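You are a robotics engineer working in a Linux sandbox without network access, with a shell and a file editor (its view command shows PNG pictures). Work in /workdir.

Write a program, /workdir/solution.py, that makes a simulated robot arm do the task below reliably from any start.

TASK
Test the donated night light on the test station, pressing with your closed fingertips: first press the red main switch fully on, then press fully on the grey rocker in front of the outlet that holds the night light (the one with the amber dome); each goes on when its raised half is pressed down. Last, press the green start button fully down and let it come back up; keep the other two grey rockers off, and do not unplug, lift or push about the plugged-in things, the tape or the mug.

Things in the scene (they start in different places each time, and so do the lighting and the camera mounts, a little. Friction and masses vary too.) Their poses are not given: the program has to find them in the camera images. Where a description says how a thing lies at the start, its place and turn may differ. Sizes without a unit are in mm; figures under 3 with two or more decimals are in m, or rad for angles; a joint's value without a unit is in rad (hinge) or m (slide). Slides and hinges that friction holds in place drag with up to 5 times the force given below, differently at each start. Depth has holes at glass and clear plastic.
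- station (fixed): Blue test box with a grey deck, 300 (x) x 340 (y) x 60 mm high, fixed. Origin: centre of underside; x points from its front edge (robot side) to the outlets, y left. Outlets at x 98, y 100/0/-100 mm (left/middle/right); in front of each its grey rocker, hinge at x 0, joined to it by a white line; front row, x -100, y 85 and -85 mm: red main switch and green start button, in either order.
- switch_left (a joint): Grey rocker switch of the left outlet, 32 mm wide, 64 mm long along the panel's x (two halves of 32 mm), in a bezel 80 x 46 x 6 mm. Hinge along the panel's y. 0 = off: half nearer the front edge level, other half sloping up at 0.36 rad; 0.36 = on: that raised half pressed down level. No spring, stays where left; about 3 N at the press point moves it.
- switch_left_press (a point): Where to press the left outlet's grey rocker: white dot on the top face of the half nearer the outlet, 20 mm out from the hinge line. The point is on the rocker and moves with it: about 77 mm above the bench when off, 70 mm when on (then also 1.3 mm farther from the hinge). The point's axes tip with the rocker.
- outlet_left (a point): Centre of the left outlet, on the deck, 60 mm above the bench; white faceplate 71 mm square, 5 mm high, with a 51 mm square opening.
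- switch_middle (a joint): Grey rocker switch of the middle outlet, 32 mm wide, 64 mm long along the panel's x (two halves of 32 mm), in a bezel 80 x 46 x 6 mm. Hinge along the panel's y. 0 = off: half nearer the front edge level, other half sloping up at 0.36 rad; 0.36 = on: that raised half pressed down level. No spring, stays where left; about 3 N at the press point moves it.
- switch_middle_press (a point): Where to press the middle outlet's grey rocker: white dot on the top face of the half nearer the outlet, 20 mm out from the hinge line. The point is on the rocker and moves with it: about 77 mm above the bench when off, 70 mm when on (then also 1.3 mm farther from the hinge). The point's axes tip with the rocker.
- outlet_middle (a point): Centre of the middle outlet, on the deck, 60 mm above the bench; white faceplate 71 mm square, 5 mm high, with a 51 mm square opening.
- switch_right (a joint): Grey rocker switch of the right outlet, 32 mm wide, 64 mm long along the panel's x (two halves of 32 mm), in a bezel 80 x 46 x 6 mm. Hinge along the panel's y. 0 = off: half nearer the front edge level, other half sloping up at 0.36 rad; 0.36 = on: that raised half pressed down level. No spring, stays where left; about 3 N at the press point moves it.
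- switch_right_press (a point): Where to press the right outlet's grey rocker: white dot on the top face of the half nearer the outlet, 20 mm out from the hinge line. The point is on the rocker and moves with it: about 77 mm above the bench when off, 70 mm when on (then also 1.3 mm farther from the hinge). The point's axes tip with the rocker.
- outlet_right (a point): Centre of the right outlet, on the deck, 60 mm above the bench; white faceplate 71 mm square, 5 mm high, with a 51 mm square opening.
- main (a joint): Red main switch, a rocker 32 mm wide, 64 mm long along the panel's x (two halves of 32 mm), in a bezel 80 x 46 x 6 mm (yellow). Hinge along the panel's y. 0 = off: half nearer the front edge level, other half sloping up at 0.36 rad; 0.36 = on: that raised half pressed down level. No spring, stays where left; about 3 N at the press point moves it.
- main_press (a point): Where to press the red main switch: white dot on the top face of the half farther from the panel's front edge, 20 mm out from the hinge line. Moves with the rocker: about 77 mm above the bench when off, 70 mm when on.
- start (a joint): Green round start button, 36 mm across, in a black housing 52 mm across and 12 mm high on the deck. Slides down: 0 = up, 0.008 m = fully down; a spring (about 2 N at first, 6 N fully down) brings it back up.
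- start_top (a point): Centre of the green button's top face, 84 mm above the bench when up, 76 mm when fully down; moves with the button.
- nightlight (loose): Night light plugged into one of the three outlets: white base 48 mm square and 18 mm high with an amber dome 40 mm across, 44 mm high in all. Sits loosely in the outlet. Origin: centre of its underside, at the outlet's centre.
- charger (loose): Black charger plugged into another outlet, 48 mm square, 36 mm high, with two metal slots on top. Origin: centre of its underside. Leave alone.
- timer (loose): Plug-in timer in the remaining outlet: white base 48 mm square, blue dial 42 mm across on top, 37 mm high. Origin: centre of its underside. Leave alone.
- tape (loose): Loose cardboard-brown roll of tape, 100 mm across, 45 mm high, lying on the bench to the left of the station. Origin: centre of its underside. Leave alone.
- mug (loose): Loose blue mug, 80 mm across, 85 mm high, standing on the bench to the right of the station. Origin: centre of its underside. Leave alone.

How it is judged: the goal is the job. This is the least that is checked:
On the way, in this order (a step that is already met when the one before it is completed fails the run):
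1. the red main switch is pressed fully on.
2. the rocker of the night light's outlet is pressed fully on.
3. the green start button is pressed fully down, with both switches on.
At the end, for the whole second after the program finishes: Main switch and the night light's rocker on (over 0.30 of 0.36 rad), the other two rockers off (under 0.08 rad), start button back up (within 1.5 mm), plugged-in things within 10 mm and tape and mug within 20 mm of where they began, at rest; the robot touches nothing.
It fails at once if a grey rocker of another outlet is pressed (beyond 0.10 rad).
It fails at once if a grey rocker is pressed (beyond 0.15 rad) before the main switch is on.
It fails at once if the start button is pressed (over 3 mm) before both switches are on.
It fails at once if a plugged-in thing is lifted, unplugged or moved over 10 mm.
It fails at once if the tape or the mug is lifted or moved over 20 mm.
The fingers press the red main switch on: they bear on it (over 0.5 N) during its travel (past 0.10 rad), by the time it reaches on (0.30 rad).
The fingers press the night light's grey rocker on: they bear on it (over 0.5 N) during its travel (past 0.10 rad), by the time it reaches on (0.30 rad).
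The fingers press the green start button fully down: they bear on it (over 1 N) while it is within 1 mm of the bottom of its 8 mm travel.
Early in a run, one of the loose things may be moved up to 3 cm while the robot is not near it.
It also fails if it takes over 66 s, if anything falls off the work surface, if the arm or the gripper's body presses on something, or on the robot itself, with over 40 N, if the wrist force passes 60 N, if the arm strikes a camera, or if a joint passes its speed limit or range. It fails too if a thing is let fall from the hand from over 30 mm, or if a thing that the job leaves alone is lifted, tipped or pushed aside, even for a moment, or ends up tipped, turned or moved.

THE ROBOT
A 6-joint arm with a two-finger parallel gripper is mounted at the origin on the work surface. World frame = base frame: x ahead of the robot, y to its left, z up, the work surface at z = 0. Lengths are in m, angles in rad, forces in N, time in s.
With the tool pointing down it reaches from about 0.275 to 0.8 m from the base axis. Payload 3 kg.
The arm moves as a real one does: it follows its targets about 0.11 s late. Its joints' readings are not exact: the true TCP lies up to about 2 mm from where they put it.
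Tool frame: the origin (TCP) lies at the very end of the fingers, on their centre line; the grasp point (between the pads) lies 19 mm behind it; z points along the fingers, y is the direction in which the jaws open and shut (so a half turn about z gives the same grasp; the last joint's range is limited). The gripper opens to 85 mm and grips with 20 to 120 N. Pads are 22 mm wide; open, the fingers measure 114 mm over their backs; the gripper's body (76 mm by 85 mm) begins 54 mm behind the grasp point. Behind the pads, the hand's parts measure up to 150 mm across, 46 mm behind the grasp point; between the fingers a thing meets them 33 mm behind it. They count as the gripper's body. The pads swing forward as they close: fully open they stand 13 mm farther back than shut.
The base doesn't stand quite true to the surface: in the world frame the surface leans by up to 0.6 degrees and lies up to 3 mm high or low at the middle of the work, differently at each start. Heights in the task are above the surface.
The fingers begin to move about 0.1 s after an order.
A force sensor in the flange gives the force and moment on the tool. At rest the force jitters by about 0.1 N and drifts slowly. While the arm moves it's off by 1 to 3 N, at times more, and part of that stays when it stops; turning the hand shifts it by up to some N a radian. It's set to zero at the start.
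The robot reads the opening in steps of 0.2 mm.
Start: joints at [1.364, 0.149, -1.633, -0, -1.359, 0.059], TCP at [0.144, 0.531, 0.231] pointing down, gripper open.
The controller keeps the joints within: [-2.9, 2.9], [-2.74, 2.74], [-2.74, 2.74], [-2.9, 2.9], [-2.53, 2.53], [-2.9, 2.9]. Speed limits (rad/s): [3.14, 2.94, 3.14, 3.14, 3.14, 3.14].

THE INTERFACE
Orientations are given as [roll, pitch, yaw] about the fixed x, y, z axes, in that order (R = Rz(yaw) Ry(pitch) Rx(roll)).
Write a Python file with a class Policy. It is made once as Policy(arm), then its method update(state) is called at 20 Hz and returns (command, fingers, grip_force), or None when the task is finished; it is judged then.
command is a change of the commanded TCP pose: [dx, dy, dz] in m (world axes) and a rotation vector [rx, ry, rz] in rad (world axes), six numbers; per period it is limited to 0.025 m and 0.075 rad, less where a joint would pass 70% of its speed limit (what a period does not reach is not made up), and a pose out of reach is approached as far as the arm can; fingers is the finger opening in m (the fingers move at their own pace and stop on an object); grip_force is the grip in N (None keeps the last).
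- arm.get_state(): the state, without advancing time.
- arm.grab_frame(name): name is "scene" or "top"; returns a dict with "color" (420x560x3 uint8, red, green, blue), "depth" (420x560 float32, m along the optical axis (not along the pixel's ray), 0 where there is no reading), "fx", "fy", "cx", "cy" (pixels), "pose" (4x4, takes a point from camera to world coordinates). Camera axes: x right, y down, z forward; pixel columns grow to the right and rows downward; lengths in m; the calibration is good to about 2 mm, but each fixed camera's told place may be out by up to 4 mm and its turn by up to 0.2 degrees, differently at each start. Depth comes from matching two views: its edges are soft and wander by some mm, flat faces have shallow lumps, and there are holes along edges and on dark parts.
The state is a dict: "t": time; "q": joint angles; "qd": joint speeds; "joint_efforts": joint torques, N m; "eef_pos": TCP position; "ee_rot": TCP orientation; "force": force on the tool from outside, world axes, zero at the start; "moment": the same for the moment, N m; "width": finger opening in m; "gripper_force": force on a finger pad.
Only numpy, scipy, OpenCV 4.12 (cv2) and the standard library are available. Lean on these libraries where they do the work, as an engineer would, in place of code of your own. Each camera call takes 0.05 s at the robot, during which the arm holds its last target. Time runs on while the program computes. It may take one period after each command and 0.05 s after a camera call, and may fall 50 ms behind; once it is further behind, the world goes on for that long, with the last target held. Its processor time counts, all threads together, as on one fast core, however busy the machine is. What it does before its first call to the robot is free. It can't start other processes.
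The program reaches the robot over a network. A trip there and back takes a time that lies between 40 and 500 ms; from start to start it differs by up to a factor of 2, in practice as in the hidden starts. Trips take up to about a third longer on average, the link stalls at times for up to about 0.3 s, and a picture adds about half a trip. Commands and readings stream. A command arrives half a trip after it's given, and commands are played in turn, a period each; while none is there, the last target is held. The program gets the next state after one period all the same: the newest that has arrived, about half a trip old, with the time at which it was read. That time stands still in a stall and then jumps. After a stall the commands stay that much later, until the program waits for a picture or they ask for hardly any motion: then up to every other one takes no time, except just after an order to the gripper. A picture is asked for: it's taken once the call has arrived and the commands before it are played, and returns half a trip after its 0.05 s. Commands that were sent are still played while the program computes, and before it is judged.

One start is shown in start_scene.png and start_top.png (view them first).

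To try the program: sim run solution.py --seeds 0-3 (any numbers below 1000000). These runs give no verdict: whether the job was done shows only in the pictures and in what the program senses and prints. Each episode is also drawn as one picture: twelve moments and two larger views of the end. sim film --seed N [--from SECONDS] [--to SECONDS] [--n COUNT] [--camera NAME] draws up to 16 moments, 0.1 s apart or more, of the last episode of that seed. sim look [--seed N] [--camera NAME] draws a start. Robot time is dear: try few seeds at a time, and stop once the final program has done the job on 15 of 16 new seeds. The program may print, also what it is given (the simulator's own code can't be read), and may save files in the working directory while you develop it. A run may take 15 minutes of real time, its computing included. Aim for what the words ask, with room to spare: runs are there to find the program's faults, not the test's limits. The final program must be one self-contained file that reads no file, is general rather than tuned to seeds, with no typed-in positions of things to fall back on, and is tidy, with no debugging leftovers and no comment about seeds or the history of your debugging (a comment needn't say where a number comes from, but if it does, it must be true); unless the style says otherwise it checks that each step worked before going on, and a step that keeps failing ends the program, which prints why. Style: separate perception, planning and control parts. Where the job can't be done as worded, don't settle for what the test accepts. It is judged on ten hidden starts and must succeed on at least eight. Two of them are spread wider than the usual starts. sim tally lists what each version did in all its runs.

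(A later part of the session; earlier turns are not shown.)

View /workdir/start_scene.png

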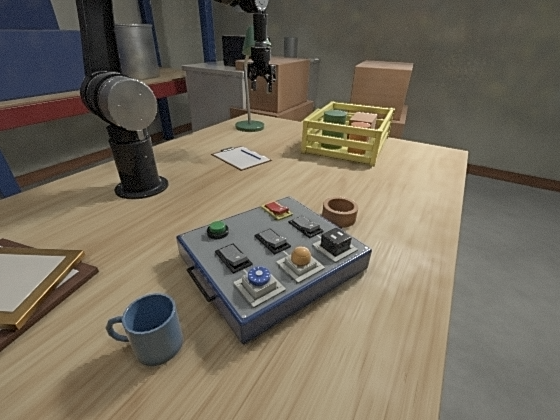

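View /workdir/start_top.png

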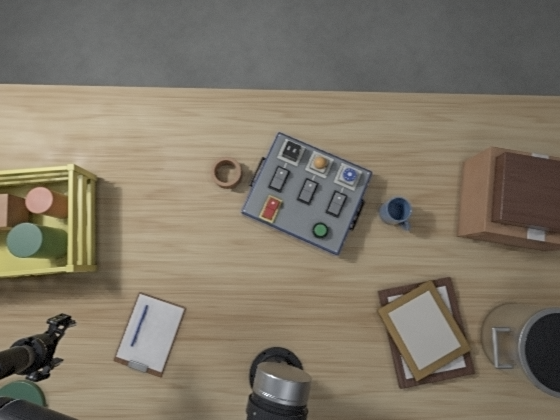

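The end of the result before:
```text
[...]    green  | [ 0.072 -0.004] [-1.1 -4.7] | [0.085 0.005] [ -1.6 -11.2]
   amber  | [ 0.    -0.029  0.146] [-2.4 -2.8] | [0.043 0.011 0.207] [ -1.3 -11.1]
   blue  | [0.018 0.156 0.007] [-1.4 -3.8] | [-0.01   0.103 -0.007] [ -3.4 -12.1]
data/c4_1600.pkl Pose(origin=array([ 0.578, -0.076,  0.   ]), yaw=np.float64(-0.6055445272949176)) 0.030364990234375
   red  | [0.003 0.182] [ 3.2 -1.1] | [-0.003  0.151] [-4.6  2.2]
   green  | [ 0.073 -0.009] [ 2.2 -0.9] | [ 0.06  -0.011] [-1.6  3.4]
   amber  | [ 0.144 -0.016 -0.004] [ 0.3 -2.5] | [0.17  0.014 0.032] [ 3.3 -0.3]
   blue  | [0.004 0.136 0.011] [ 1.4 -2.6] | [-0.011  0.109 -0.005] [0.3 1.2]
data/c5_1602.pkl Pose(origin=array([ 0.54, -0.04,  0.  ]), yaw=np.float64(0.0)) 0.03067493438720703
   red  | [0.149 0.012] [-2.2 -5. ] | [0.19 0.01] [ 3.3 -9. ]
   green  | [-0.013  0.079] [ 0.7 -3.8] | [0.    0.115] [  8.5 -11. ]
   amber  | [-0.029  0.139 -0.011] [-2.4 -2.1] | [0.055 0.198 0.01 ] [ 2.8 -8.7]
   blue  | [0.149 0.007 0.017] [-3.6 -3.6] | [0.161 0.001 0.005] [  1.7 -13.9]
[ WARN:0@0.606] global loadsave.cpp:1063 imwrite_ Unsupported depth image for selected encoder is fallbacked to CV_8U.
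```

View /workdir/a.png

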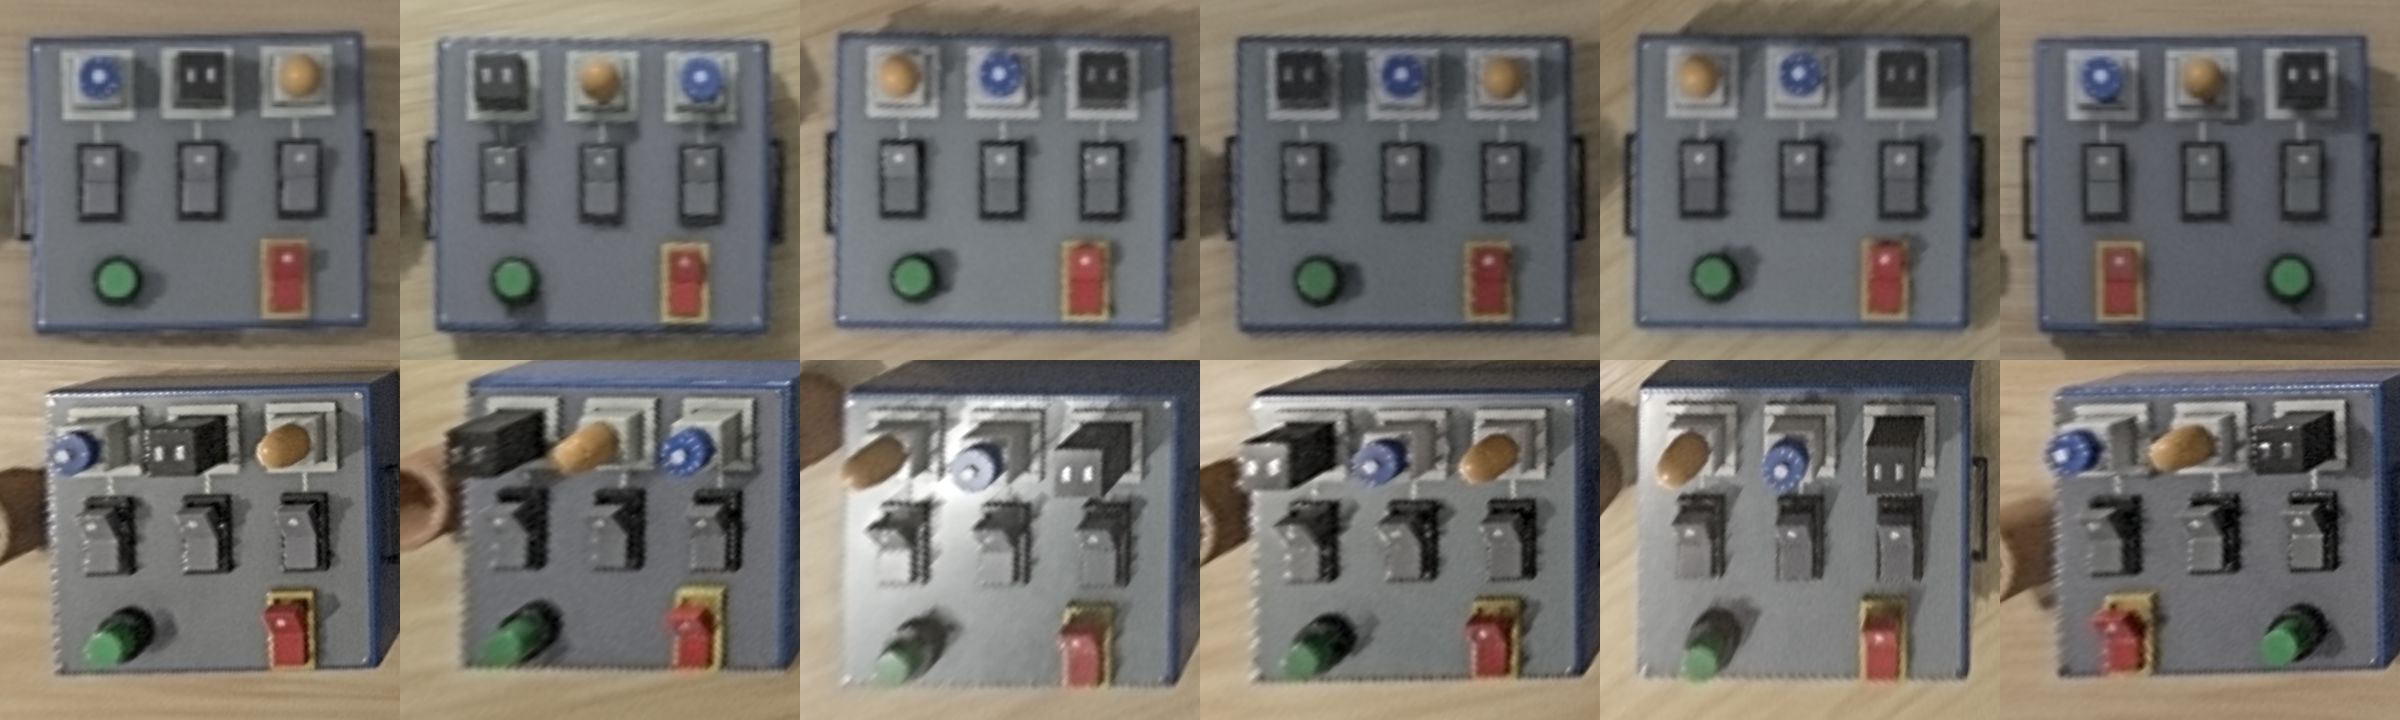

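```bash
cd /workdir; cat >> perc.py <<'E'


@dataclass
class Station:
    """Where the station is and which slot holds what."""
    pose: Pose
    main_y: float
    start_y: float
    outlet: int


def pick_slot(view, pose, colour, x, ys, z, radius):
    """The slot that clearly shows a colour: its index, nominal point and seen world point."""
    blobs = [find_blob(view, pose, colour, [x, y, z], radius) for y in ys]
    second, best = np.argsort([strength for strength, _ in blobs])[-2:]
    strength, pixel = blobs[best]
    if strength < 0.03 or blobs[second][0] > 0.6 * strength:
        raise StepFailed(f"no single {colour} part stands out on the station")
    ray = view.rays(pixel)
    return int(best), [x, ys[best], z], view.eye + ray * (z - view.eye[2]) / ray[2]


def find_station(top):
    """Identify the coloured parts and refine the station's pose on them."""
    rough = find_deck(top)
    (main, start, light, timer), nominal, seen = zip(
        pick_slot(top, rough, "red", FRONT_X, FRONT_YS, 0.073, 0.048),
        pick_slot(top, rough, "green", FRONT_X, FRONT_YS, 0.083, 0.036),
        pick_slot(top, rough, "amber", OUTLET_X, OUTLET_YS, 0.091, 0.036),
        pick_slot(top, rough, "blue", OUTLET_X, OUTLET_YS, 0.096, 0.036))

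    def pose_of(p):
        return Pose(np.array([p[0], p[1], 0.0]), p[2])

    fit = least_squares(lambda p: (pose_of(p).to_world(nominal) - seen).ravel(), [*rough.origin[:2], rough.yaw])
    if main == start or light == timer or np.abs(fit.fun).max() > 0.007:
        raise StepFailed("the coloured parts do not match the station's layout")
    return Station(pose_of(fit.x), FRONT_YS[main], FRONT_YS[start], light)
E
cat perc.py > exp.py; cat >> exp.py <<'E'
import pickle,os
class Policy:
    def __init__(s,arm):
        s.arm=arm; s.g=s.run(); s.log=[]; s.fr={}; s.tag=''
    def update(s,st):
        s.st=st
        if not s.log: s.cmd=st['eef_pos'].copy(); s.R=Rotation.from_euler('xyz',st['ee_rot'])
        c=next(s.g,None)
        if c is None:
            pickle.dump((s.log,s.fr,s.S.pose.origin,s.S.pose.yaw,s.S.main_y,s.S.outlet),open('data/e%d.pkl'%os.getpid(),'wb')); return None
        s.cmd=s.cmd+c[:3]
        s.log.append((s.tag,s.cmd.copy(),st))
        return c,0.0,60.
    def move(s,p,R=None,v=.2):
        d=p-s.cmd; w=np.zeros(3) if R is None else (R*s.R.inv()).as_rotvec()
        n=int(max(np.linalg.norm(d)/v,np.linalg.norm(w)/.8,.3)*30)
        for k in np.diff(.5-.5*np.cos(np.linspace(0,np.pi,n+1))): yield np.r_[d*k,w*k]
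        if R is not None:s.R=R
    def wait(s,t):
        for i in range(int(t*20)): yield np.zeros(6)
    def snap(s,k):
        s.fr[k]={n:s.arm.grab_frame(n) for n in('top','scene')}
    def run(s):
        s.snap('0')
        S=s.S=find_station(View(s.fr['0']['top']));print(S)
        R=Rotation.from_euler('xyz',[np.pi,0,S.pose.yaw])
        yield from s.move(S.pose.to_world([-.1,0,.2]),R)
        for tag,x,y,z in(('deck',-.1,0,.068),('main',-.078,S.main_y,.089),('rock',.022,OUTLET_YS[S.outlet],.089),('start',-.1,S.start_y,.091)):
            s.tag='m'
            yield from s.move(S.pose.to_world([x,y,.13]))
            yield from s.move(S.pose.to_world([x,y,z]),v=.1)
            s.tag=tag
            yield from s.wait(.8)
            f0=s.st['force'][2]
            while s.st['force'][2]-f0<(8 if tag=='deck' else 18) and s.cmd[2]>z-.03: yield np.array([0,0,-.00015,0,0,0])
            yield from s.wait(1.2)
            yield from s.move(s.cmd+[0,0,.06],v=.1)
            s.tag='m'
            s.snap(tag)
        yield from s.wait(.5)
E
sim run exp.py --seeds 0-1; ls data pics
cat > pl.py <<'E'
import pickle,glob,numpy as np
np.set_printoptions(precision=1,suppress=True,linewidth=150)
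for f in sorted(glob.glob('data/e*.pkl')):
    L=pickle.load(open(f,'rb'))[0];print(f)
    for i,(tag,c,st) in enumerate(L):
        if tag!='m' and i%4==0 and c[2]<.095: print(tag,i,'%.2f'%st['t'],'cz %.2f z %.2f'%(c[2]*1e3,st['eef_pos'][2]*1e3),(st['eef_pos']-c)[:2]*1e3,st['force'],'w%.1f'%(st['width']*1e3))
E
python3 pl.py
```

```text
seed 0: ran (48.28 s)
  peaks (forces smoothed over 0.04 s; joint_speed as a share of its limit): {'wrist_N': 32.99, 'joint_speed': 0.19}
  printed:
    Station(pose=Pose(origin=array([0.57378104, 0.03865751, 0.        ]), yaw=np.float64(-0.3525657495606011)), main_y=-0.085, start_y=0.085, outlet=0)
seed 1: ran (51.15 s)
  peaks (forces smoothed over 0.04 s; joint_speed as a share of its limit): {'wrist_N': 28.86, 'joint_speed': 0.18}
  printed:
    Station(pose=Pose(origin=array([0.58422088, 0.05766094, 0.        ]), yaw=np.float64(-0.21534022309591289)), main_y=-0.085, start_y=0.085, outlet=1)
seed 0 drawn, picture: /workdir/pics/film_8_0.png
seed 1 drawn, picture: /workdir/pics/film_8_1.png
2 run
data:
c0_867.pkl
c1_868.pkl
c2_864.pkl
c3_865.pkl
c4_1600.pkl
c5_1602.pkl
e2047.pkl
e2048.pkl

pics:
film_8_0.png
film_8_1.png
data/e2047.pkl
deck 116 6.30 cz 68.00 z 73.73 [-0.1  0. ] [-4.8  1.4 -0.5] w0.0
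deck 120 6.50 cz 68.00 z 68.48 [-0.  0.] [-4.1  0.9  0.1] w0.0
deck 124 6.71 cz 68.00 z 68.49 [0.2 0.1] [-4.1  1.4  0.4] w0.0
deck 128 6.91 cz 68.00 z 68.49 [0.2 0.1] [-4.   1.2  0.4] w0.0
deck 132 7.11 cz 67.40 z 68.49 [0.2 0.1] [-3.9  1.5  0.4] w0.0
deck 136 7.30 cz 66.80 z 68.49 [0.2 0.1] [-4.1  1.2  0. ] w0.0
deck 140 7.50 cz 66.20 z 68.49 [0.8 0.2] [-4.9  1.6  0.3] w0.0
deck 144 7.70 cz 65.60 z 67.56 [0.1 0.1] [-4.   1.1  0.3] w0.0
deck 148 7.90 cz 65.00 z 66.53 [0.1 0. ] [-4.1  0.9  0.5] w0.0
deck 152 8.09 cz 64.40 z 66.13 [0.2 0.1] [-4.1  0.7  1.1] w0.0
deck 156 8.29 cz 63.80 z 65.70 [0.4 0.1] [-4.5  1.   1.1] w0.0
deck 160 8.50 cz 63.20 z 64.61 [-0.2 -0. ] [-4.3  1.1  0.7] w0.0
deck 164 8.70 cz 62.60 z 64.15 [0. 0.] [-5.   1.1  0.6] w0.0
deck 168 8.90 cz 62.00 z 63.70 [0.2 0.1] [-5.   1.1  1.1] w0.0
deck 172 9.09 cz 61.40 z 63.26 [0.4 0.1] [-4.7  0.9  0.3] w0.0
deck 176 9.30 cz 60.80 z 62.37 [0.  0.1] [-4.6  1.5  0.4] w0.0
deck 180 9.51 cz 60.20 z 61.61 [-0.2  0.4] [-4.6  0.9  0.4] w0.0
deck 184 9.71 cz 59.60 z 61.16 [0.  0.4] [-4.4  1.4  0.7] w0.0
deck 188 9.87 cz 59.00 z 60.79 [0.2 0.5] [-5.   0.8  0.5] w0.0
deck 192 10.06 cz 58.40 z 60.35 [0.3 0.5] [-5.   0.9  0.4] w0.0
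deck 196 10.30 cz 58.25 z 59.99 [0.3 0.5] [-5.4  0.8  9.6] w0.0
deck 200 10.51 cz 58.25 z 59.98 [0.3 0.5] [-7.4  0.7 11.3] w0.0
deck 204 10.69 cz 58.25 z 59.98 [0.3 0.5] [-7.5  0.6 11.1] w0.0
deck 208 10.90 cz 58.25 z 59.98 [0.3 0.5] [-7.5  0.5 11.3] w0.0
deck 212 11.08 cz 58.25 z 59.98 [0.3 0.5] [-7.7  0.7 11.4] w0.0
deck 216 11.28 cz 58.25 z 59.98 [0.3 0.5] [-7.4  0.4 11.2] w0.0
deck 220 11.49 cz 62.27 z 59.98 [0.3 0.5] [-7.5  0.6 11. ] w0.0
deck 224 11.71 cz 77.99 z 59.98 [0.3 0.5] [-7.4  0.6 11.1] w0.0
main 264 14.38 cz 89.00 z 98.09 [ 0.8 -0.1] [-5.2  0.7 -0.3] w0.0
main 268 14.57 cz 89.00 z 89.73 [-0.1 -0.1] [-4.7  1.3 -0.1] w0.0
main 272 14.78 cz 89.00 z 89.69 [ 0.3 -0.1] [-4.3  1.3  0.4] w0.0
main 276 14.97 cz 89.00 z 89.68 [ 0.4 -0.1] [-4.4  1.6  0.2] w0.0
main 280 15.18 cz 88.40 z 89.19 [-0.2 -0.1] [-4.6  0.9  0.2] w0.0
main 284 15.35 cz 87.80 z 89.10 [-0.4 -0.1] [-4.3  1.2  0.1] w0.0
main 288 15.53 cz 87.20 z 89.10 [ 0.1 -0.1] [-4.6  1.2 -0.4] w0.0
main 292 15.78 cz 86.60 z 89.10 [ 0.6 -0.1] [-5.4  1.2 -0.7] w0.0
main 296 15.97 cz 86.00 z 87.74 [ 0.1 -0.5] [-5.3  1.   0.2] w0.0
main 300 16.18 cz 85.40 z 86.91 [-0.1 -0.5] [-5.3  0.4  0.6] w0.0
main 304 16.39 cz 84.80 z 86.49 [ 0.2 -0.5] [-5.3  0.6  0.4] w0.0
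main 308 16.57 cz 84.20 z 86.10 [ 0.4 -0.4] [-5.   0.9  0.6] w0.0
main 312 16.79 cz 83.60 z 85.01 [-0.2  0.2] [-5.   0.6  0.4] w0.0
main 316 16.95 cz 83.00 z 84.64 [-0.   0.2] [-5.3  0.6  0.4] w0.0
main 320 17.14 cz 82.40 z 84.24 [0.2 0.2] [-5.1  0.9  0.5] w0.0
main 324 17.38 cz 81.80 z 83.73 [0.5 0.3] [-4.7  1.4  0. ] w0.0
main 328 17.58 cz 81.20 z 82.64 [-0.2  0.2] [-4.3  1.1  0.3] w0.0
main 332 17.77 cz 80.60 z 82.26 [0.  0.2] [-4.9  1.4  0.2] w0.0
main 336 17.98 cz 80.00 z 81.80 [0.3 0.2] [-5.   1.6  0.3] w0.0
main 340 18.18 cz 79.40 z 81.25 [0.3 0.2] [-4.6  1.1  0.7] w0.0
main 344 18.36 cz 78.80 z 80.35 [-0.2  0.2] [-4.6  0.7  0.6] w0.0
main 348 18.59 cz 78.20 z 79.79 [0.  0.7] [-4.9  0.8  0.2] w0.0
main 352 18.76 cz 77.60 z 79.43 [0.2 0.7] [-4.4  0.1  0.1] w0.0
main 356 18.98 cz 77.00 z 78.71 [0.1 0.7] [-4.2  0.1  0.5] w0.0
main 360 19.19 cz 76.40 z 78.02 [-0.2  0.6] [-4.7  0.2  4.7] w-0.0
main 364 19.39 cz 75.80 z 77.84 [-0.1  0.6] [-6.1  0.3 10.5] w-0.0
main 368 19.58 cz 75.20 z 77.49 [0.  0.6] [-7.3 -0.4 10.5] w-0.0
main 372 19.79 cz 74.60 z 77.02 [0.2 0.6] [-8.  -0.9 10.1] w0.0
main 376 19.98 cz 74.00 z 76.59 [0.3 0.6] [-8.4 -1.2 10.5] w0.0
main 380 20.14 cz 73.40 z 76.23 [0.4 0.6] [-9.  -1.6 10.2] w0.0
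main 384 20.38 cz 72.80 z 75.40 [0.6 0.6] [-7.  -2.2 10.4] w0.0
main 388 20.58 cz 72.20 z 74.85 [0.7 0.6] [-6.4 -3.1 11. ] w0.0
main 392 20.77 cz 71.60 z 74.34 [0.8 0.6] [-6.3 -4.  11.8] w0.0
main 396 20.97 cz 71.00 z 73.78 [0.9 0.6] [-5.8 -4.  11.4] w0.0
main 400 21.19 cz 70.40 z 73.14 [1.  0.6] [-5.1 -4.6 11.4] w0.0
main 404 21.39 cz 69.80 z 72.57 [1.  0.6] [-5.5 -4.8 11.6] w0.0
main 408 21.56 cz 69.20 z 72.09 [1.1 0.6] [-5.  -4.9 11.9] w0.0
main 412 21.78 cz 68.60 z 71.44 [1.1 0.6] [-4.8 -5.2 11.7] w0.0
main 416 21.98 cz 68.00 z 70.87 [1.2 0.6] [-5.6 -5.9 11.7] w0.0
main 420 22.18 cz 67.40 z 70.33 [1.2 0.5] [-5.4 -6.8 13.1] w0.0
main 424 22.38 cz 66.80 z 70.03 [1.2 0.5] [-6.5 -8.2 17.8] w0.0
main 428 22.57 cz 66.80 z 69.81 [1.2 0.5] [-7.9 -7.1 22.3] w0.0
main 432 22.78 cz 66.80 z 69.75 [1.2 0.5] [-9.2 -7.3 28. ] w0.0
main 436 22.98 cz 66.80 z 69.75 [1.2 0.5] [-9.2 -7.4 27.6] w0.0
main 440 23.18 cz 66.80 z 69.75 [1.2 0.5] [-9.4 -7.3 27.9] w0.0
main 444 23.38 cz 66.80 z 69.75 [1.2 0.5] [-9.2 -7.4 28.1] w0.0
main 448 23.56 cz 66.80 z 69.75 [1.2 0.5] [-9.3 -7.1 28. ] w0.0
main 452 23.77 cz 73.82 z 69.75 [1.2 0.5] [-9.2 -7.  28.1] w0.0
main 456 23.98 cz 91.59 z 69.75 [1.2 0.5] [-9.3 -7.  27.9] w0.0
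rock 500 26.80 cz 89.00 z 101.33 [0.7 0.4] [-4.8  0.3  0.4] w0.0
rock 504 26.99 cz 89.00 z 89.69 [-0.2  0.4] [-4.7  1.5 -0.6] w0.0
rock 508 27.21 cz 89.00 z 89.44 [0.2 0.5] [-4.5  0.5 -0.4] w0.0
rock 512 27.40 cz 89.00 z 89.44 [0.2 0.5] [-4.3  0.9 -0.3] w0.0
rock 516 27.60 cz 88.55 z 89.44 [0.2 0.5] [-4.4  0.7 -0.2] w0.0
rock 520 27.77 cz 87.95 z 88.84 [-0.5  0.4] [-4.5  1.   0.4] w0.0
rock 524 27.99 cz 87.35 z 88.89 [0.1 0.2] [-4.2  1.4  0.4] w0.0
rock 528 28.18 cz 86.75 z 88.91 [0.4 0.1] [-3.9  1.   0.4] w0.0
rock 532 28.38 cz 86.15 z 88.91 [0.7 0.1] [-3.7  0.2  0.2] w0.0
rock 536 28.60 cz 85.55 z 87.25 [-0.  0.] [-3.8  0.5 -0. ] w0.0
rock 540 28.80 cz 84.95 z 86.38 [-0.1  0. ] [-4.4  0.9 -0.2] w0.0
rock 544 29.00 cz 84.35 z 86.01 [0.2 0. ] [-4.   1.5 -0.2] w0.0
rock 548 29.19 cz 83.75 z 85.60 [0.3 0.1] [-3.8  1.6 -0.6] w0.0
rock 552 29.40 cz 83.15 z 84.69 [0. 0.] [-4.7  1.5 -0.5] w0.0
rock 556 29.56 cz 82.55 z 84.12 [-0.1  0. ] [-3.7  1.5  0.4] w0.0
rock 560 29.79 cz 81.95 z 83.63 [0.1 0. ] [-4.4  1.   0.2] w0.0
rock 564 30.01 cz 81.35 z 83.16 [0.4 0.1] [-4.4  1.1  0.5] w0.0
rock 568 30.20 cz 80.75 z 82.24 [-0.1  0. ] [-4.6  1.4 -0.4] w0.0
rock 572 30.41 cz 80.15 z 81.62 [-0.  0.] [-4.2  2.   0. ] w0.0
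rock 576 30.59 cz 79.55 z 81.27 [0.1 0. ] [-4.1  1.9 -0.2] w0.0
rock 580 30.80 cz 78.95 z 80.74 [0.4 0.1] [-4.   1.8  0.2] w0.0
rock 584 31.01 cz 78.35 z 79.67 [-0.1  0. ] [-4.2  1.1  0.1] w0.0
rock 588 31.20 cz 77.75 z 79.14 [-0.1  0.4] [-4.6  1.4  0.4] w0.0
rock 592 31.36 cz 77.15 z 78.83 [0.  0.4] [-4.7  0.5  0.3] w0.0
rock 596 31.61 cz 76.55 z 78.27 [0.2 0.5] [-5.3  0.5  0.6] w0.0
rock 600 31.80 cz 75.95 z 77.55 [0.1 0.5] [-5.1  1.2  0.7] w0.0
rock 604 31.99 cz 75.35 z 77.42 [0.1 0.5] [-6.1  1.1  4.6] w-0.0
rock 608 32.21 cz 74.75 z 76.95 [0.3 0.5] [-7.2  0.6 11. ] w-0.0
rock 612 32.41 cz 74.15 z 76.52 [0.4 0.5] [-7.2  0.3 11.2] w0.0
rock 616 32.59 cz 73.55 z 76.12 [0.6 0.5] [-7.7 -0.8 10.8] w0.0
rock 620 32.79 cz 72.95 z 75.63 [0.7 0.5] [-7.8 -1.4 11.1] w0.0
rock 624 32.98 cz 72.35 z 74.88 [0.9 0.5] [-5.1 -2.6 12.2] w0.0
rock 628 33.20 cz 71.75 z 74.33 [1.  0.5] [-5.2 -3.4 12.1] w0.0
rock 632 33.41 cz 71.15 z 73.80 [1.1 0.5] [-4.6 -4.2 11.9] w0.0
rock 636 33.61 cz 70.55 z 73.27 [1.2 0.5] [-4.9 -4.4 11.9] w0.0
rock 640 33.80 cz 69.95 z 72.73 [1.3 0.5] [-3.7 -5.  11.7] w0.0
rock 644 34.01 cz 69.35 z 72.15 [1.4 0.5] [-3.1 -5.9 11.2] w0.0
rock 648 34.18 cz 68.75 z 71.65 [1.4 0.5] [-2.6 -5.9 11.6] w0.0
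rock 652 34.40 cz 68.15 z 71.02 [1.5 0.4] [-2.8 -6.7 11.5] w0.0
rock 656 34.60 cz 67.55 z 70.45 [1.5 0.4] [-2.5 -7.2 12.3] w0.0
rock 660 34.79 cz 66.95 z 69.90 [1.6 0.4] [-2.2 -8.  11.9] w0.0
rock 664 35.00 cz 66.35 z 69.32 [1.6 0.4] [-1.9 -9.4 13.1] w0.0
rock 668 35.19 cz 65.75 z 69.04 [1.6 0.4] [-3.1 -8.9 16. ] w0.0
rock 672 35.39 cz 65.60 z 68.85 [1.6 0.4] [-4.4 -9.1 19.4] w0.0
rock 676 35.61 cz 65.60 z 68.70 [1.7 0.4] [-5.5 -9.1 23.5] w0.0
rock 680 35.80 cz 65.60 z 68.70 [1.7 0.4] [-5.7 -8.9 23.6] w0.0
rock 684 36.00 cz 65.60 z 68.70 [1.7 0.4] [-5.5 -9.1 23.5] w0.0
rock 688 36.21 cz 65.60 z 68.70 [1.7 0.4] [-5.3 -9.3 23.5] w0.0
rock 692 36.40 cz 65.60 z 68.70 [1.7 0.4] [-5.7 -9.1 23.7] w0.0
rock 696 36.60 cz 70.09 z 68.70 [1.7 0.4] [-5.6 -9.2 23.6] w0.0
rock 700 36.80 cz 87.39 z 68.70 [1.7 0.4] [-5.8 -9.1 23.7] w0.0
start 744 39.62 cz 91.00 z 129.34 [0.3 0.6] [-4.1  1.   0.7] w0.0
start 748 39.84 cz 91.00 z 114.24 [1.6 0.7] [-5.5  1.   0.3] w0.0
start 752 40.04 cz 91.00 z 93.71 [-0.2  0. ] [-4.1 -0.2 -0.5] w0.0
start 756 40.23 cz 91.00 z 91.42 [-0.1  0.1] [-4.8  1.3  0.4] w0.0
start 760 40.43 cz 90.85 z 91.42 [0.  0.1] [-4.8  1.3  0.5] w0.0
start 764 40.63 cz 90.25 z 91.42 [0.  0.1] [-4.9  1.3  0.6] w0.0
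start 768 40.83 cz 89.65 z 91.42 [0.  0.1] [-5.1  1.5  0.4] w0.0
start 772 41.02 cz 89.05 z 91.42 [0.6 0.3] [-4.6  1.2  0.8] w0.0
start 776 41.23 cz 88.45 z 90.59 [0.6 0.4] [-4.4  0.7  0.7] w0.0
start 780 41.43 cz 87.85 z 89.22 [-0.1  0.1] [-5.4  1.2  0.6] w0.0
start 784 41.63 cz 87.25 z 88.85 [0.1 0.2] [-4.9  1.   0.6] w0.0
start 788 41.82 cz 86.65 z 88.63 [0.3 0.2] [-5.3  0.8  1.1] w0.0
start 792 42.03 cz 86.05 z 88.04 [0.3 0.2] [-4.7  1.5  0.3] w0.0
start 796 42.23 cz 85.45 z 87.07 [-0.1  0.1] [-4.8  0.6  0.7] w0.0
start 800 42.42 cz 84.85 z 86.67 [0.1 0.1] [-4.7  1.2  0.6] w0.0
start 804 42.63 cz 84.25 z 86.23 [0.3 0.2] [-5.   1.   0.4] w0.0
start 808 42.83 cz 83.65 z 85.55 [0.2 0.2] [-5.1  0.5 -0.3] w0.0
start 812 43.02 cz 83.05 z 84.73 [-0.1  0.1] [-5.6  1.   0.3] w0.0
start 816 43.22 cz 82.45 z 84.33 [0.1 0.2] [-5.4  1.5  0.2] w0.0
start 820 43.44 cz 81.85 z 83.86 [0.4 0.2] [-5.5  1.6  0.9] w0.0
start 824 43.62 cz 81.25 z 83.31 [0.3 0.3] [-3.3 -0.3  1.6] w0.0
start 828 43.83 cz 80.65 z 82.51 [0.2 0.4] [-2.3 -0.6  2.1] w0.0
start 832 44.02 cz 80.05 z 82.03 [0.2 0.4] [-3.6 -1.   3. ] w0.0
start 836 44.23 cz 79.45 z 80.92 [0.2 0.4] [-2.5 -0.4  3.3] w0.0
start 840 44.42 cz 78.85 z 80.48 [0.2 0.4] [-2.7  0.1  3.5] w0.0
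start 844 44.62 cz 78.25 z 79.92 [0.2 0.4] [-1.8 -0.6  3.1] w0.0
start 848 44.83 cz 77.65 z 79.32 [0.1 0.4] [-2.1 -0.3  3.4] w0.0
start 852 45.03 cz 77.05 z 78.69 [0.1 0.3] [-2.  -0.5  4.2] w0.0
start 856 45.22 cz 76.45 z 78.14 [0.1 0.3] [-2.4 -0.4  4.9] w0.0
start 860 45.44 cz 75.85 z 77.46 [0.1 0.3] [-1.5  0.1  5.3] w0.0
start 864 45.64 cz 75.25 z 76.86 [0.1 0.3] [-1.5  0.   5. ] w0.0
start 868 45.83 cz 74.65 z 76.32 [0.1 0.3] [-1.8 -0.5  5.6] w0.0
start 872 46.03 cz 74.05 z 75.74 [0.1 0.3] [-2.8 -0.   6.5] w0.0
start 876 46.18 cz 73.45 z 75.65 [0.1 0.4] [-3.8  0.  11.3] w0.0
start 880 46.44 cz 73.00 z 75.52 [0.2 0.4] [-6.7  0.3 19.3] w0.0
start 884 46.62 cz 73.00 z 75.43 [0.2 0.4] [-9.1 -0.3 25.5] w0.0
start 888 46.83 cz 73.00 z 75.40 [0.2 0.4] [-9.3  0.2 27.2] w0.0
start 892 47.04 cz 73.00 z 75.40 [0.2 0.4] [-9.4  0.  27. ] w0.0
start 896 47.23 cz 73.00 z 75.40 [0.2 0.4] [-9.1 -0.1 27.1] w0.0
start 900 47.43 cz 73.00 z 75.40 [0.2 0.4] [-9.2 -0.  27.1] w0.0
start 904 47.62 cz 73.46 z 75.40 [0.2 0.4] [-9.  -0.  27.2] w0.0
start 908 47.84 cz 83.72 z 75.39 [0.2 0.4] [-9.1  0.  27.2] w0.0
data/e2048.pkl
deck 116 6.50 cz 68.00 z 78.34 [-0.  0.] [ 3.  -6.6 -0.2] w0.0
deck 120 6.68 cz 68.00 z 69.13 [-0.1  0. ] [ 4.  -5.8 -0.4] w0.0
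deck 124 6.86 cz 68.00 z 68.48 [0.1 0.1] [ 3.1 -5.7 -0.5] w0.0
deck 128 7.09 cz 68.00 z 68.48 [0.1 0.1] [ 3.1 -5.5 -0.5] w0.0
deck 132 7.30 cz 67.40 z 68.49 [0.2 0.1] [ 3.4 -5.6 -0.4] w0.0
deck 136 7.50 cz 66.80 z 68.48 [0.1 0.1] [ 3.5 -5.9 -0.3] w0.0
deck 140 7.69 cz 66.20 z 68.48 [0.6 0.2] [ 3.9 -5.4 -0.3] w0.0
deck 144 7.90 cz 65.60 z 67.90 [0.1 0.1] [ 3.9 -5.8 -0.2] w0.0
deck 148 8.07 cz 65.00 z 66.88 [-0.  0.] [ 4.4 -5.7 -0. ] w0.0
deck 152 8.28 cz 64.40 z 66.32 [0.1 0.1] [ 3.7 -6.1  0.3] w0.0
deck 156 8.50 cz 63.80 z 65.85 [0.4 0.1] [ 4.1 -6.1  0.4] w0.0
deck 160 8.71 cz 63.20 z 64.95 [-0.  0.] [ 3.7 -6.5  0.3] w0.0
deck 164 8.89 cz 62.60 z 64.33 [-0.1  0. ] [ 3.7 -6.   0.1] w0.0
deck 168 9.11 cz 62.00 z 63.85 [0.1 0.1] [ 3.2 -6.8 -0.1] w0.0
deck 172 9.29 cz 61.40 z 63.43 [0.3 0.1] [ 3.8 -6.7  0.3] w0.0
deck 176 9.45 cz 60.80 z 63.07 [0.5 0.2] [ 3.5 -6.5  0. ] w0.0
deck 180 9.69 cz 60.80 z 62.93 [0.5 0.2] [ 2.9 -5.8  9.2] w0.0
deck 184 9.85 cz 60.80 z 62.92 [0.5 0.2] [ 0.3 -6.4 11.1] w0.0
deck 188 10.09 cz 60.80 z 62.92 [0.5 0.2] [-0.  -6.5 11.1] w0.0
deck 192 10.29 cz 60.80 z 62.92 [0.5 0.2] [ 0.1 -6.7 10.9] w0.0
deck 196 10.51 cz 60.80 z 62.93 [0.5 0.2] [ 0.2 -6.4 11. ] w0.0
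deck 200 10.68 cz 60.80 z 62.92 [0.5 0.2] [ 0.3 -6.3 11. ] w0.0
deck 204 10.90 cz 67.82 z 62.93 [0.5 0.2] [ 0.2 -6.3 11.2] w0.0
deck 208 11.10 cz 85.59 z 62.93 [0.5 0.2] [ 0.2 -6.7 11.1] w0.0
main 244 13.68 cz 89.00 z 125.29 [0.7 0.1] [ 3.8 -6.2  0.8] w0.0
main 248 13.93 cz 89.00 z 97.27 [-0.3  0. ] [ 3.1 -7.3 -0.4] w0.0
main 252 14.13 cz 89.00 z 89.40 [-0.4  0. ] [ 3.6 -6.  -0.2] w0.0
main 256 14.30 cz 89.00 z 89.41 [-0.1  0. ] [ 3.5 -6.   0.1] w0.0
main 260 14.52 cz 88.85 z 89.41 [-0.  0.] [ 3.2 -6.3  0. ] w0.0
main 264 14.72 cz 88.25 z 89.41 [0. 0.] [ 3.3 -6.4 -0. ] w0.0
main 268 14.93 cz 87.65 z 89.41 [0.1 0. ] [ 3.6 -6.4 -0.2] w0.0
main 272 15.09 cz 87.05 z 89.41 [0.5 0. ] [ 3.1 -6.3  0.3] w0.0
main 276 15.31 cz 86.45 z 88.82 [0.2 0. ] [ 3.6 -6.8  0.1] w0.0
main 280 15.53 cz 85.85 z 87.47 [-0.1 -0.1] [ 3.2 -6.8 -0.6] w0.0
main 284 15.71 cz 85.25 z 87.19 [ 0.1 -0.4] [ 4.5 -6.2 -0.1] w0.0
main 288 15.93 cz 84.65 z 86.53 [ 0.1 -0.4] [ 3.9 -5.6 -0.3] w0.0
main 292 16.13 cz 84.05 z 85.93 [ 0.1 -0.4] [ 3.4 -5.9 -0.2] w0.0
main 296 16.31 cz 83.45 z 85.41 [ 0.1 -0.4] [ 3.3 -6.4  0.1] w0.0
main 300 16.54 cz 82.85 z 84.71 [ 0.1 -0.4] [ 3.8 -6.  -0.2] w0.0
main 304 16.69 cz 82.25 z 84.26 [ 0.1 -0. ] [ 3.2 -5.6 -0.4] w0.0
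main 308 16.93 cz 81.65 z 83.54 [0.1 0.3] [ 4.1 -6.5 -0.4] w0.0
main 312 17.13 cz 81.05 z 83.05 [0.2 0.3] [ 3.2 -6.3  3. ] w0.0
main 316 17.34 cz 80.45 z 82.64 [0.3 0.3] [ 2.5 -7.1  2.9] w0.0
main 320 17.53 cz 79.85 z 81.83 [0.5 0.3] [ 4.1 -9.1  2.6] w0.0
main 324 17.73 cz 79.25 z 81.36 [0.5 0.3] [ 4.5 -8.9  2.9] w0.0
main 328 17.90 cz 78.65 z 80.87 [0.6 0.3] [ 6.  -9.1  3.6] w0.0
main 332 18.13 cz 78.05 z 80.15 [0.6 0.3] [ 8.1 -8.5  4.6] w-0.0
main 336 18.33 cz 77.45 z 79.45 [0.4 0.3] [ 8.6 -8.5  4. ] w-0.0
main 340 18.52 cz 76.85 z 78.77 [0.2 0.3] [ 8.1 -8.6  5. ] w-0.0
main 344 18.73 cz 76.25 z 78.10 [-0.2  0.6] [ 6.2 -7.6  3.7] w-0.0
main 348 18.91 cz 75.65 z 77.53 [-0.1  0.6] [ 7.2 -8.5  3.6] w-0.0
main 352 19.12 cz 75.05 z 76.97 [-0.   0.6] [ 7.3 -8.6  3.9] w-0.0
main 356 19.33 cz 74.45 z 76.35 [0.1 0.6] [ 6.5 -8.8  3.1] w-0.0
main 360 19.52 cz 73.85 z 75.79 [0.1 0.6] [ 7.3 -8.9  3.4] w-0.0
main 364 19.72 cz 73.25 z 75.21 [0.1 0.6] [ 7.1 -8.   4.2] w-0.0
main 368 19.90 cz 72.65 z 74.67 [0.1 0.6] [ 7.  -8.1  3.8] w-0.0
main 372 20.13 cz 72.05 z 73.96 [0.1 0.6] [ 7.  -7.3  4.1] w-0.0
main 376 20.33 cz 71.45 z 73.36 [0.1 0.6] [ 7.2 -7.6  3.8] w-0.0
main 380 20.52 cz 70.85 z 72.80 [0.1 0.6] [ 7.9 -8.2  3.7] w-0.0
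main 384 20.73 cz 70.25 z 72.39 [0.1 0.6] [ 6.8 -7.5  9.4] w-0.0
main 388 20.93 cz 69.65 z 72.31 [0.2 0.6] [ 4.5 -7.5 16.2] w0.0
main 392 21.11 cz 69.65 z 72.23 [0.2 0.6] [ 2.8 -7.3 23.4] w0.0
main 396 21.34 cz 69.65 z 72.13 [0.2 0.6] [ 0.6 -6.6 32.1] w0.0
main 400 21.54 cz 69.65 z 72.12 [0.2 0.6] [ 0.2 -6.6 33. ] w0.0
main 404 21.73 cz 69.65 z 72.12 [0.2 0.6] [ 0.4 -6.5 33.1] w0.0
main 408 21.91 cz 69.65 z 72.12 [0.2 0.6] [ 0.2 -6.4 32.9] w0.0
main 412 22.12 cz 69.65 z 72.12 [0.2 0.6] [ 0.4 -6.5 33. ] w0.0
main 416 22.15 cz 76.67 z 72.13 [0.2 0.6] [-0.1 -6.2 32.8] w0.0
main 420 22.49 cz 94.44 z 72.12 [0.2 0.6] [ 0.3 -6.3 32.8] w0.0
rock 476 26.22 cz 89.00 z 126.57 [0.5 0.3] [ 2.6 -6.5 -0.7] w0.0
rock 480 26.41 cz 89.00 z 107.18 [1.5 0.6] [ 3.5 -6.7 -0.1] w0.0
rock 484 26.57 cz 89.00 z 91.91 [-0.1  0.3] [ 3.7 -6.6 -0.3] w0.0
rock 488 26.81 cz 89.00 z 89.44 [0.1 0.4] [ 3.7 -6.9 -0.4] w0.0
rock 492 26.92 cz 88.55 z 89.44 [0.2 0.4] [ 3.6 -7.  -0.5] w0.0
rock 496 27.20 cz 87.95 z 89.41 [0.2 0.4] [ 3.6 -7.  -0.1] w0.0
rock 500 27.40 cz 87.35 z 88.77 [-0.5  0.3] [ 4.5 -6.7 -0.7] w0.0
rock 504 27.61 cz 86.75 z 88.71 [0.1 0.4] [ 3.6 -6.3 -0.2] w0.0
rock 508 27.74 cz 86.15 z 88.63 [0.2 0.4] [ 3.6 -6.4 -0.4] w0.0
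rock 512 28.01 cz 85.55 z 87.93 [0.3 0.5] [ 3.1 -6.4 -0.1] w0.0
rock 516 28.17 cz 84.95 z 86.68 [-0.   0.4] [ 3.8 -5.8 -0. ] w0.0
rock 520 28.39 cz 84.35 z 86.06 [0.  0.4] [ 3.8 -6.1 -0.1] w0.0
rock 524 28.42 cz 83.75 z 85.99 [0.  0.4] [ 3.5 -6.   0.3] w0.0
rock 528 28.82 cz 83.15 z 85.14 [0.  0.4] [ 4.3 -5.8 -0.2] w0.0
rock 532 29.02 cz 82.55 z 84.43 [0.2 0. ] [ 4.2 -6.   0.6] w0.0
rock 536 29.21 cz 81.95 z 83.87 [0.2 0. ] [ 3.3 -6.7  2.7] w0.0
rock 540 29.41 cz 81.35 z 83.55 [0.3 0. ] [ 2.4 -7.5  3.9] w0.0
rock 544 29.61 cz 80.75 z 82.73 [0.5 0. ] [ 4.1 -8.1  3.7] w0.0
rock 548 29.82 cz 80.15 z 82.18 [0.6 0. ] [ 5.4 -8.5  4.5] w0.0
rock 552 30.02 cz 79.55 z 81.63 [0.7 0. ] [ 6.1 -9.7  4.7] w0.0
rock 556 30.15 cz 78.95 z 81.33 [0.8 0. ] [  6.5 -10.5   5.5] w0.0
rock 560 30.42 cz 78.35 z 80.47 [0.8 0. ] [ 8.  -9.7  5. ] w-0.0
rock 564 30.57 cz 77.75 z 80.16 [0.8 0. ] [  8.2 -10.1   5.1] w-0.0
rock 568 30.81 cz 77.15 z 79.16 [0.8 0.1] [ 7.8 -8.8  5.8] w-0.0
rock 572 31.00 cz 76.55 z 78.64 [0.9 0.1] [ 7.6 -9.2  5.7] w-0.0
rock 576 31.19 cz 75.95 z 78.05 [0.7 0.1] [ 9.  -8.1  5.1] w-0.0
rock 580 31.42 cz 75.35 z 77.24 [0.4 0. ] [ 9.  -6.8  4.6] w-0.0
rock 584 31.62 cz 74.75 z 76.56 [ 0.3 -0. ] [ 8.3 -6.7  4.8] w-0.0
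rock 588 31.78 cz 74.15 z 76.03 [ 0.2 -0. ] [ 8.4 -6.3  4.5] w-0.0
rock 592 31.98 cz 73.55 z 75.44 [ 0.1 -0. ] [ 8.6 -6.6  4.6] w-0.0
rock 596 32.18 cz 72.95 z 74.93 [ 0.1 -0. ] [ 8.6 -6.7  4.7] w-0.0
rock 600 32.41 cz 72.35 z 74.14 [ 0.1 -0. ] [ 8.1 -5.6  4.6] w-0.0
rock 604 32.61 cz 71.75 z 73.51 [ 0.2 -0. ] [ 8.1 -7.2  4.5] w0.0
rock 608 32.76 cz 71.15 z 73.09 [0.1 0.1] [ 8.5 -9.1  6.7] w-0.0
rock 612 32.95 cz 70.55 z 72.99 [0.1 0.1] [ 5.9 -9.3 11.3] w-0.0
rock 616 33.22 cz 69.95 z 72.93 [0.1 0.1] [ 5.6 -9.  16.9] w-0.0
rock 620 33.39 cz 69.95 z 72.88 [0.1 0.1] [ 2.8 -8.8 21.3] w0.0
rock 624 33.61 cz 69.95 z 72.83 [0.1 0.1] [ 2.5 -9.1 25.1] w0.0
rock 628 33.78 cz 69.95 z 72.83 [0.1 0.1] [ 2.4 -8.9 24.6] w0.0
rock 632 33.98 cz 69.95 z 72.83 [0.1 0.1] [ 2.5 -9.2 24.8] w0.0
rock 636 34.22 cz 69.95 z 72.83 [0.1 0.1] [ 2.3 -9.  24.9] w0.0
rock 640 34.39 cz 69.95 z 72.83 [0.1 0.1] [ 2.4 -9.  25. ] w0.0
rock 644 34.61 cz 77.78 z 72.83 [0.1 0.1] [ 2.4 -9.1 24.9] w0.0
start 688 37.64 cz 91.00 z 121.92 [2.  1.1] [ 3.2 -6.3  0.9] w0.0
start 692 37.84 cz 91.00 z 98.10 [0.1 0.3] [ 3.8 -6.7 -0.3] w0.0
start 696 38.05 cz 91.00 z 91.36 [-0.2  0.2] [ 3.5 -6.1 -0.2] w0.0
start 700 38.23 cz 91.00 z 91.35 [-0.   0.3] [ 3.8 -6.6 -0.4] w0.0
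start 704 38.44 cz 90.70 z 91.35 [-0.   0.3] [ 4.1 -6.4 -0.3] w0.0
start 708 38.61 cz 90.10 z 91.35 [-0.   0.3] [ 4.  -6.5 -0.4] w0.0
start 712 38.81 cz 89.50 z 91.35 [0.1 0.4] [ 4.  -6.6 -0.5] w0.0
start 716 39.02 cz 88.90 z 91.35 [0.5 0.5] [ 4.  -6.2 -0.1] w0.0
start 720 39.22 cz 88.30 z 90.83 [0.2 0.4] [ 3.3 -5.9 -0.4] w0.0
start 724 39.42 cz 87.70 z 89.48 [-0.   0.3] [ 3.9 -6.2  0.1] w0.0
start 728 39.62 cz 87.10 z 88.86 [0.  0.3] [ 4.1 -5.6  0.2] w0.0
start 732 39.82 cz 86.50 z 88.35 [0.  0.3] [ 3.9 -5.8  0.7] w0.0
start 736 40.04 cz 85.90 z 87.68 [0.1 0.3] [ 3.9 -5.6 -0. ] w0.0
start 740 40.23 cz 85.30 z 87.27 [0.1 0.3] [ 3.  -5.9  1.4] w0.0
start 744 40.42 cz 84.70 z 86.84 [0.1 0.4] [ 2.1 -6.   2.1] w-0.0
start 748 40.58 cz 84.10 z 86.01 [0.1 0.4] [ 3.8 -5.3  2.3] w-0.0
start 752 40.83 cz 83.50 z 85.36 [0.1 0.4] [ 3.3 -5.   2.5] w-0.0
start 756 41.04 cz 82.90 z 84.74 [0.1 0.4] [ 3.  -4.9  3.6] w-0.0
start 760 41.17 cz 82.30 z 84.35 [0.1 0.4] [ 3.7 -5.2  3.4] w-0.0
start 764 41.45 cz 81.70 z 83.52 [0.1 0.4] [ 4.1 -5.5  3.8] w-0.0
start 768 41.60 cz 81.10 z 83.07 [0.1 0.4] [ 3.9 -4.9  3.6] w-0.0
start 772 41.85 cz 80.50 z 82.32 [0.1 0.4] [ 3.3 -5.1  3.8] w-0.0
start 776 42.03 cz 79.90 z 81.77 [0.1 0.4] [ 3.7 -5.4  4.2] w-0.0
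start 780 42.23 cz 79.30 z 81.17 [0.1 0.4] [ 4.  -5.4  4.7] w-0.0
start 784 42.40 cz 78.70 z 80.67 [0.1 0.4] [ 3.8 -5.6  4.9] w-0.0
start 788 42.60 cz 78.10 z 80.10 [0.1 0.4] [ 3.8 -6.   5.5] w-0.0
start 792 42.83 cz 77.50 z 79.45 [0.1 0.4] [ 4.3 -5.1  6. ] w-0.0
start 796 43.05 cz 76.90 z 79.25 [0.1 0.4] [ 3.5 -5.  12.1] w-0.0
start 800 43.23 cz 76.45 z 79.14 [0.2 0.4] [ 1.1 -5.4 19.1] w0.0
start 804 43.44 cz 76.45 z 79.04 [0.2 0.4] [-1.2 -5.6 24.6] w0.0
start 808 43.63 cz 76.45 z 79.00 [0.2 0.4] [-1.3 -5.6 27.4] w0.0
start 812 43.80 cz 76.45 z 79.00 [0.2 0.4] [-1.6 -5.2 27.5] w0.0
start 816 44.03 cz 76.45 z 79.00 [0.2 0.4] [-1.4 -5.8 27.5] w0.0
start 820 44.23 cz 76.45 z 79.00 [0.2 0.4] [-1.3 -5.5 27.4] w0.0
start 824 44.43 cz 76.91 z 79.00 [0.2 0.4] [-1.1 -5.5 27.5] w0.0
start 828 44.65 cz 87.17 z 79.00 [0.2 0.4] [-1.3 -5.7 27.2] w0.0
```

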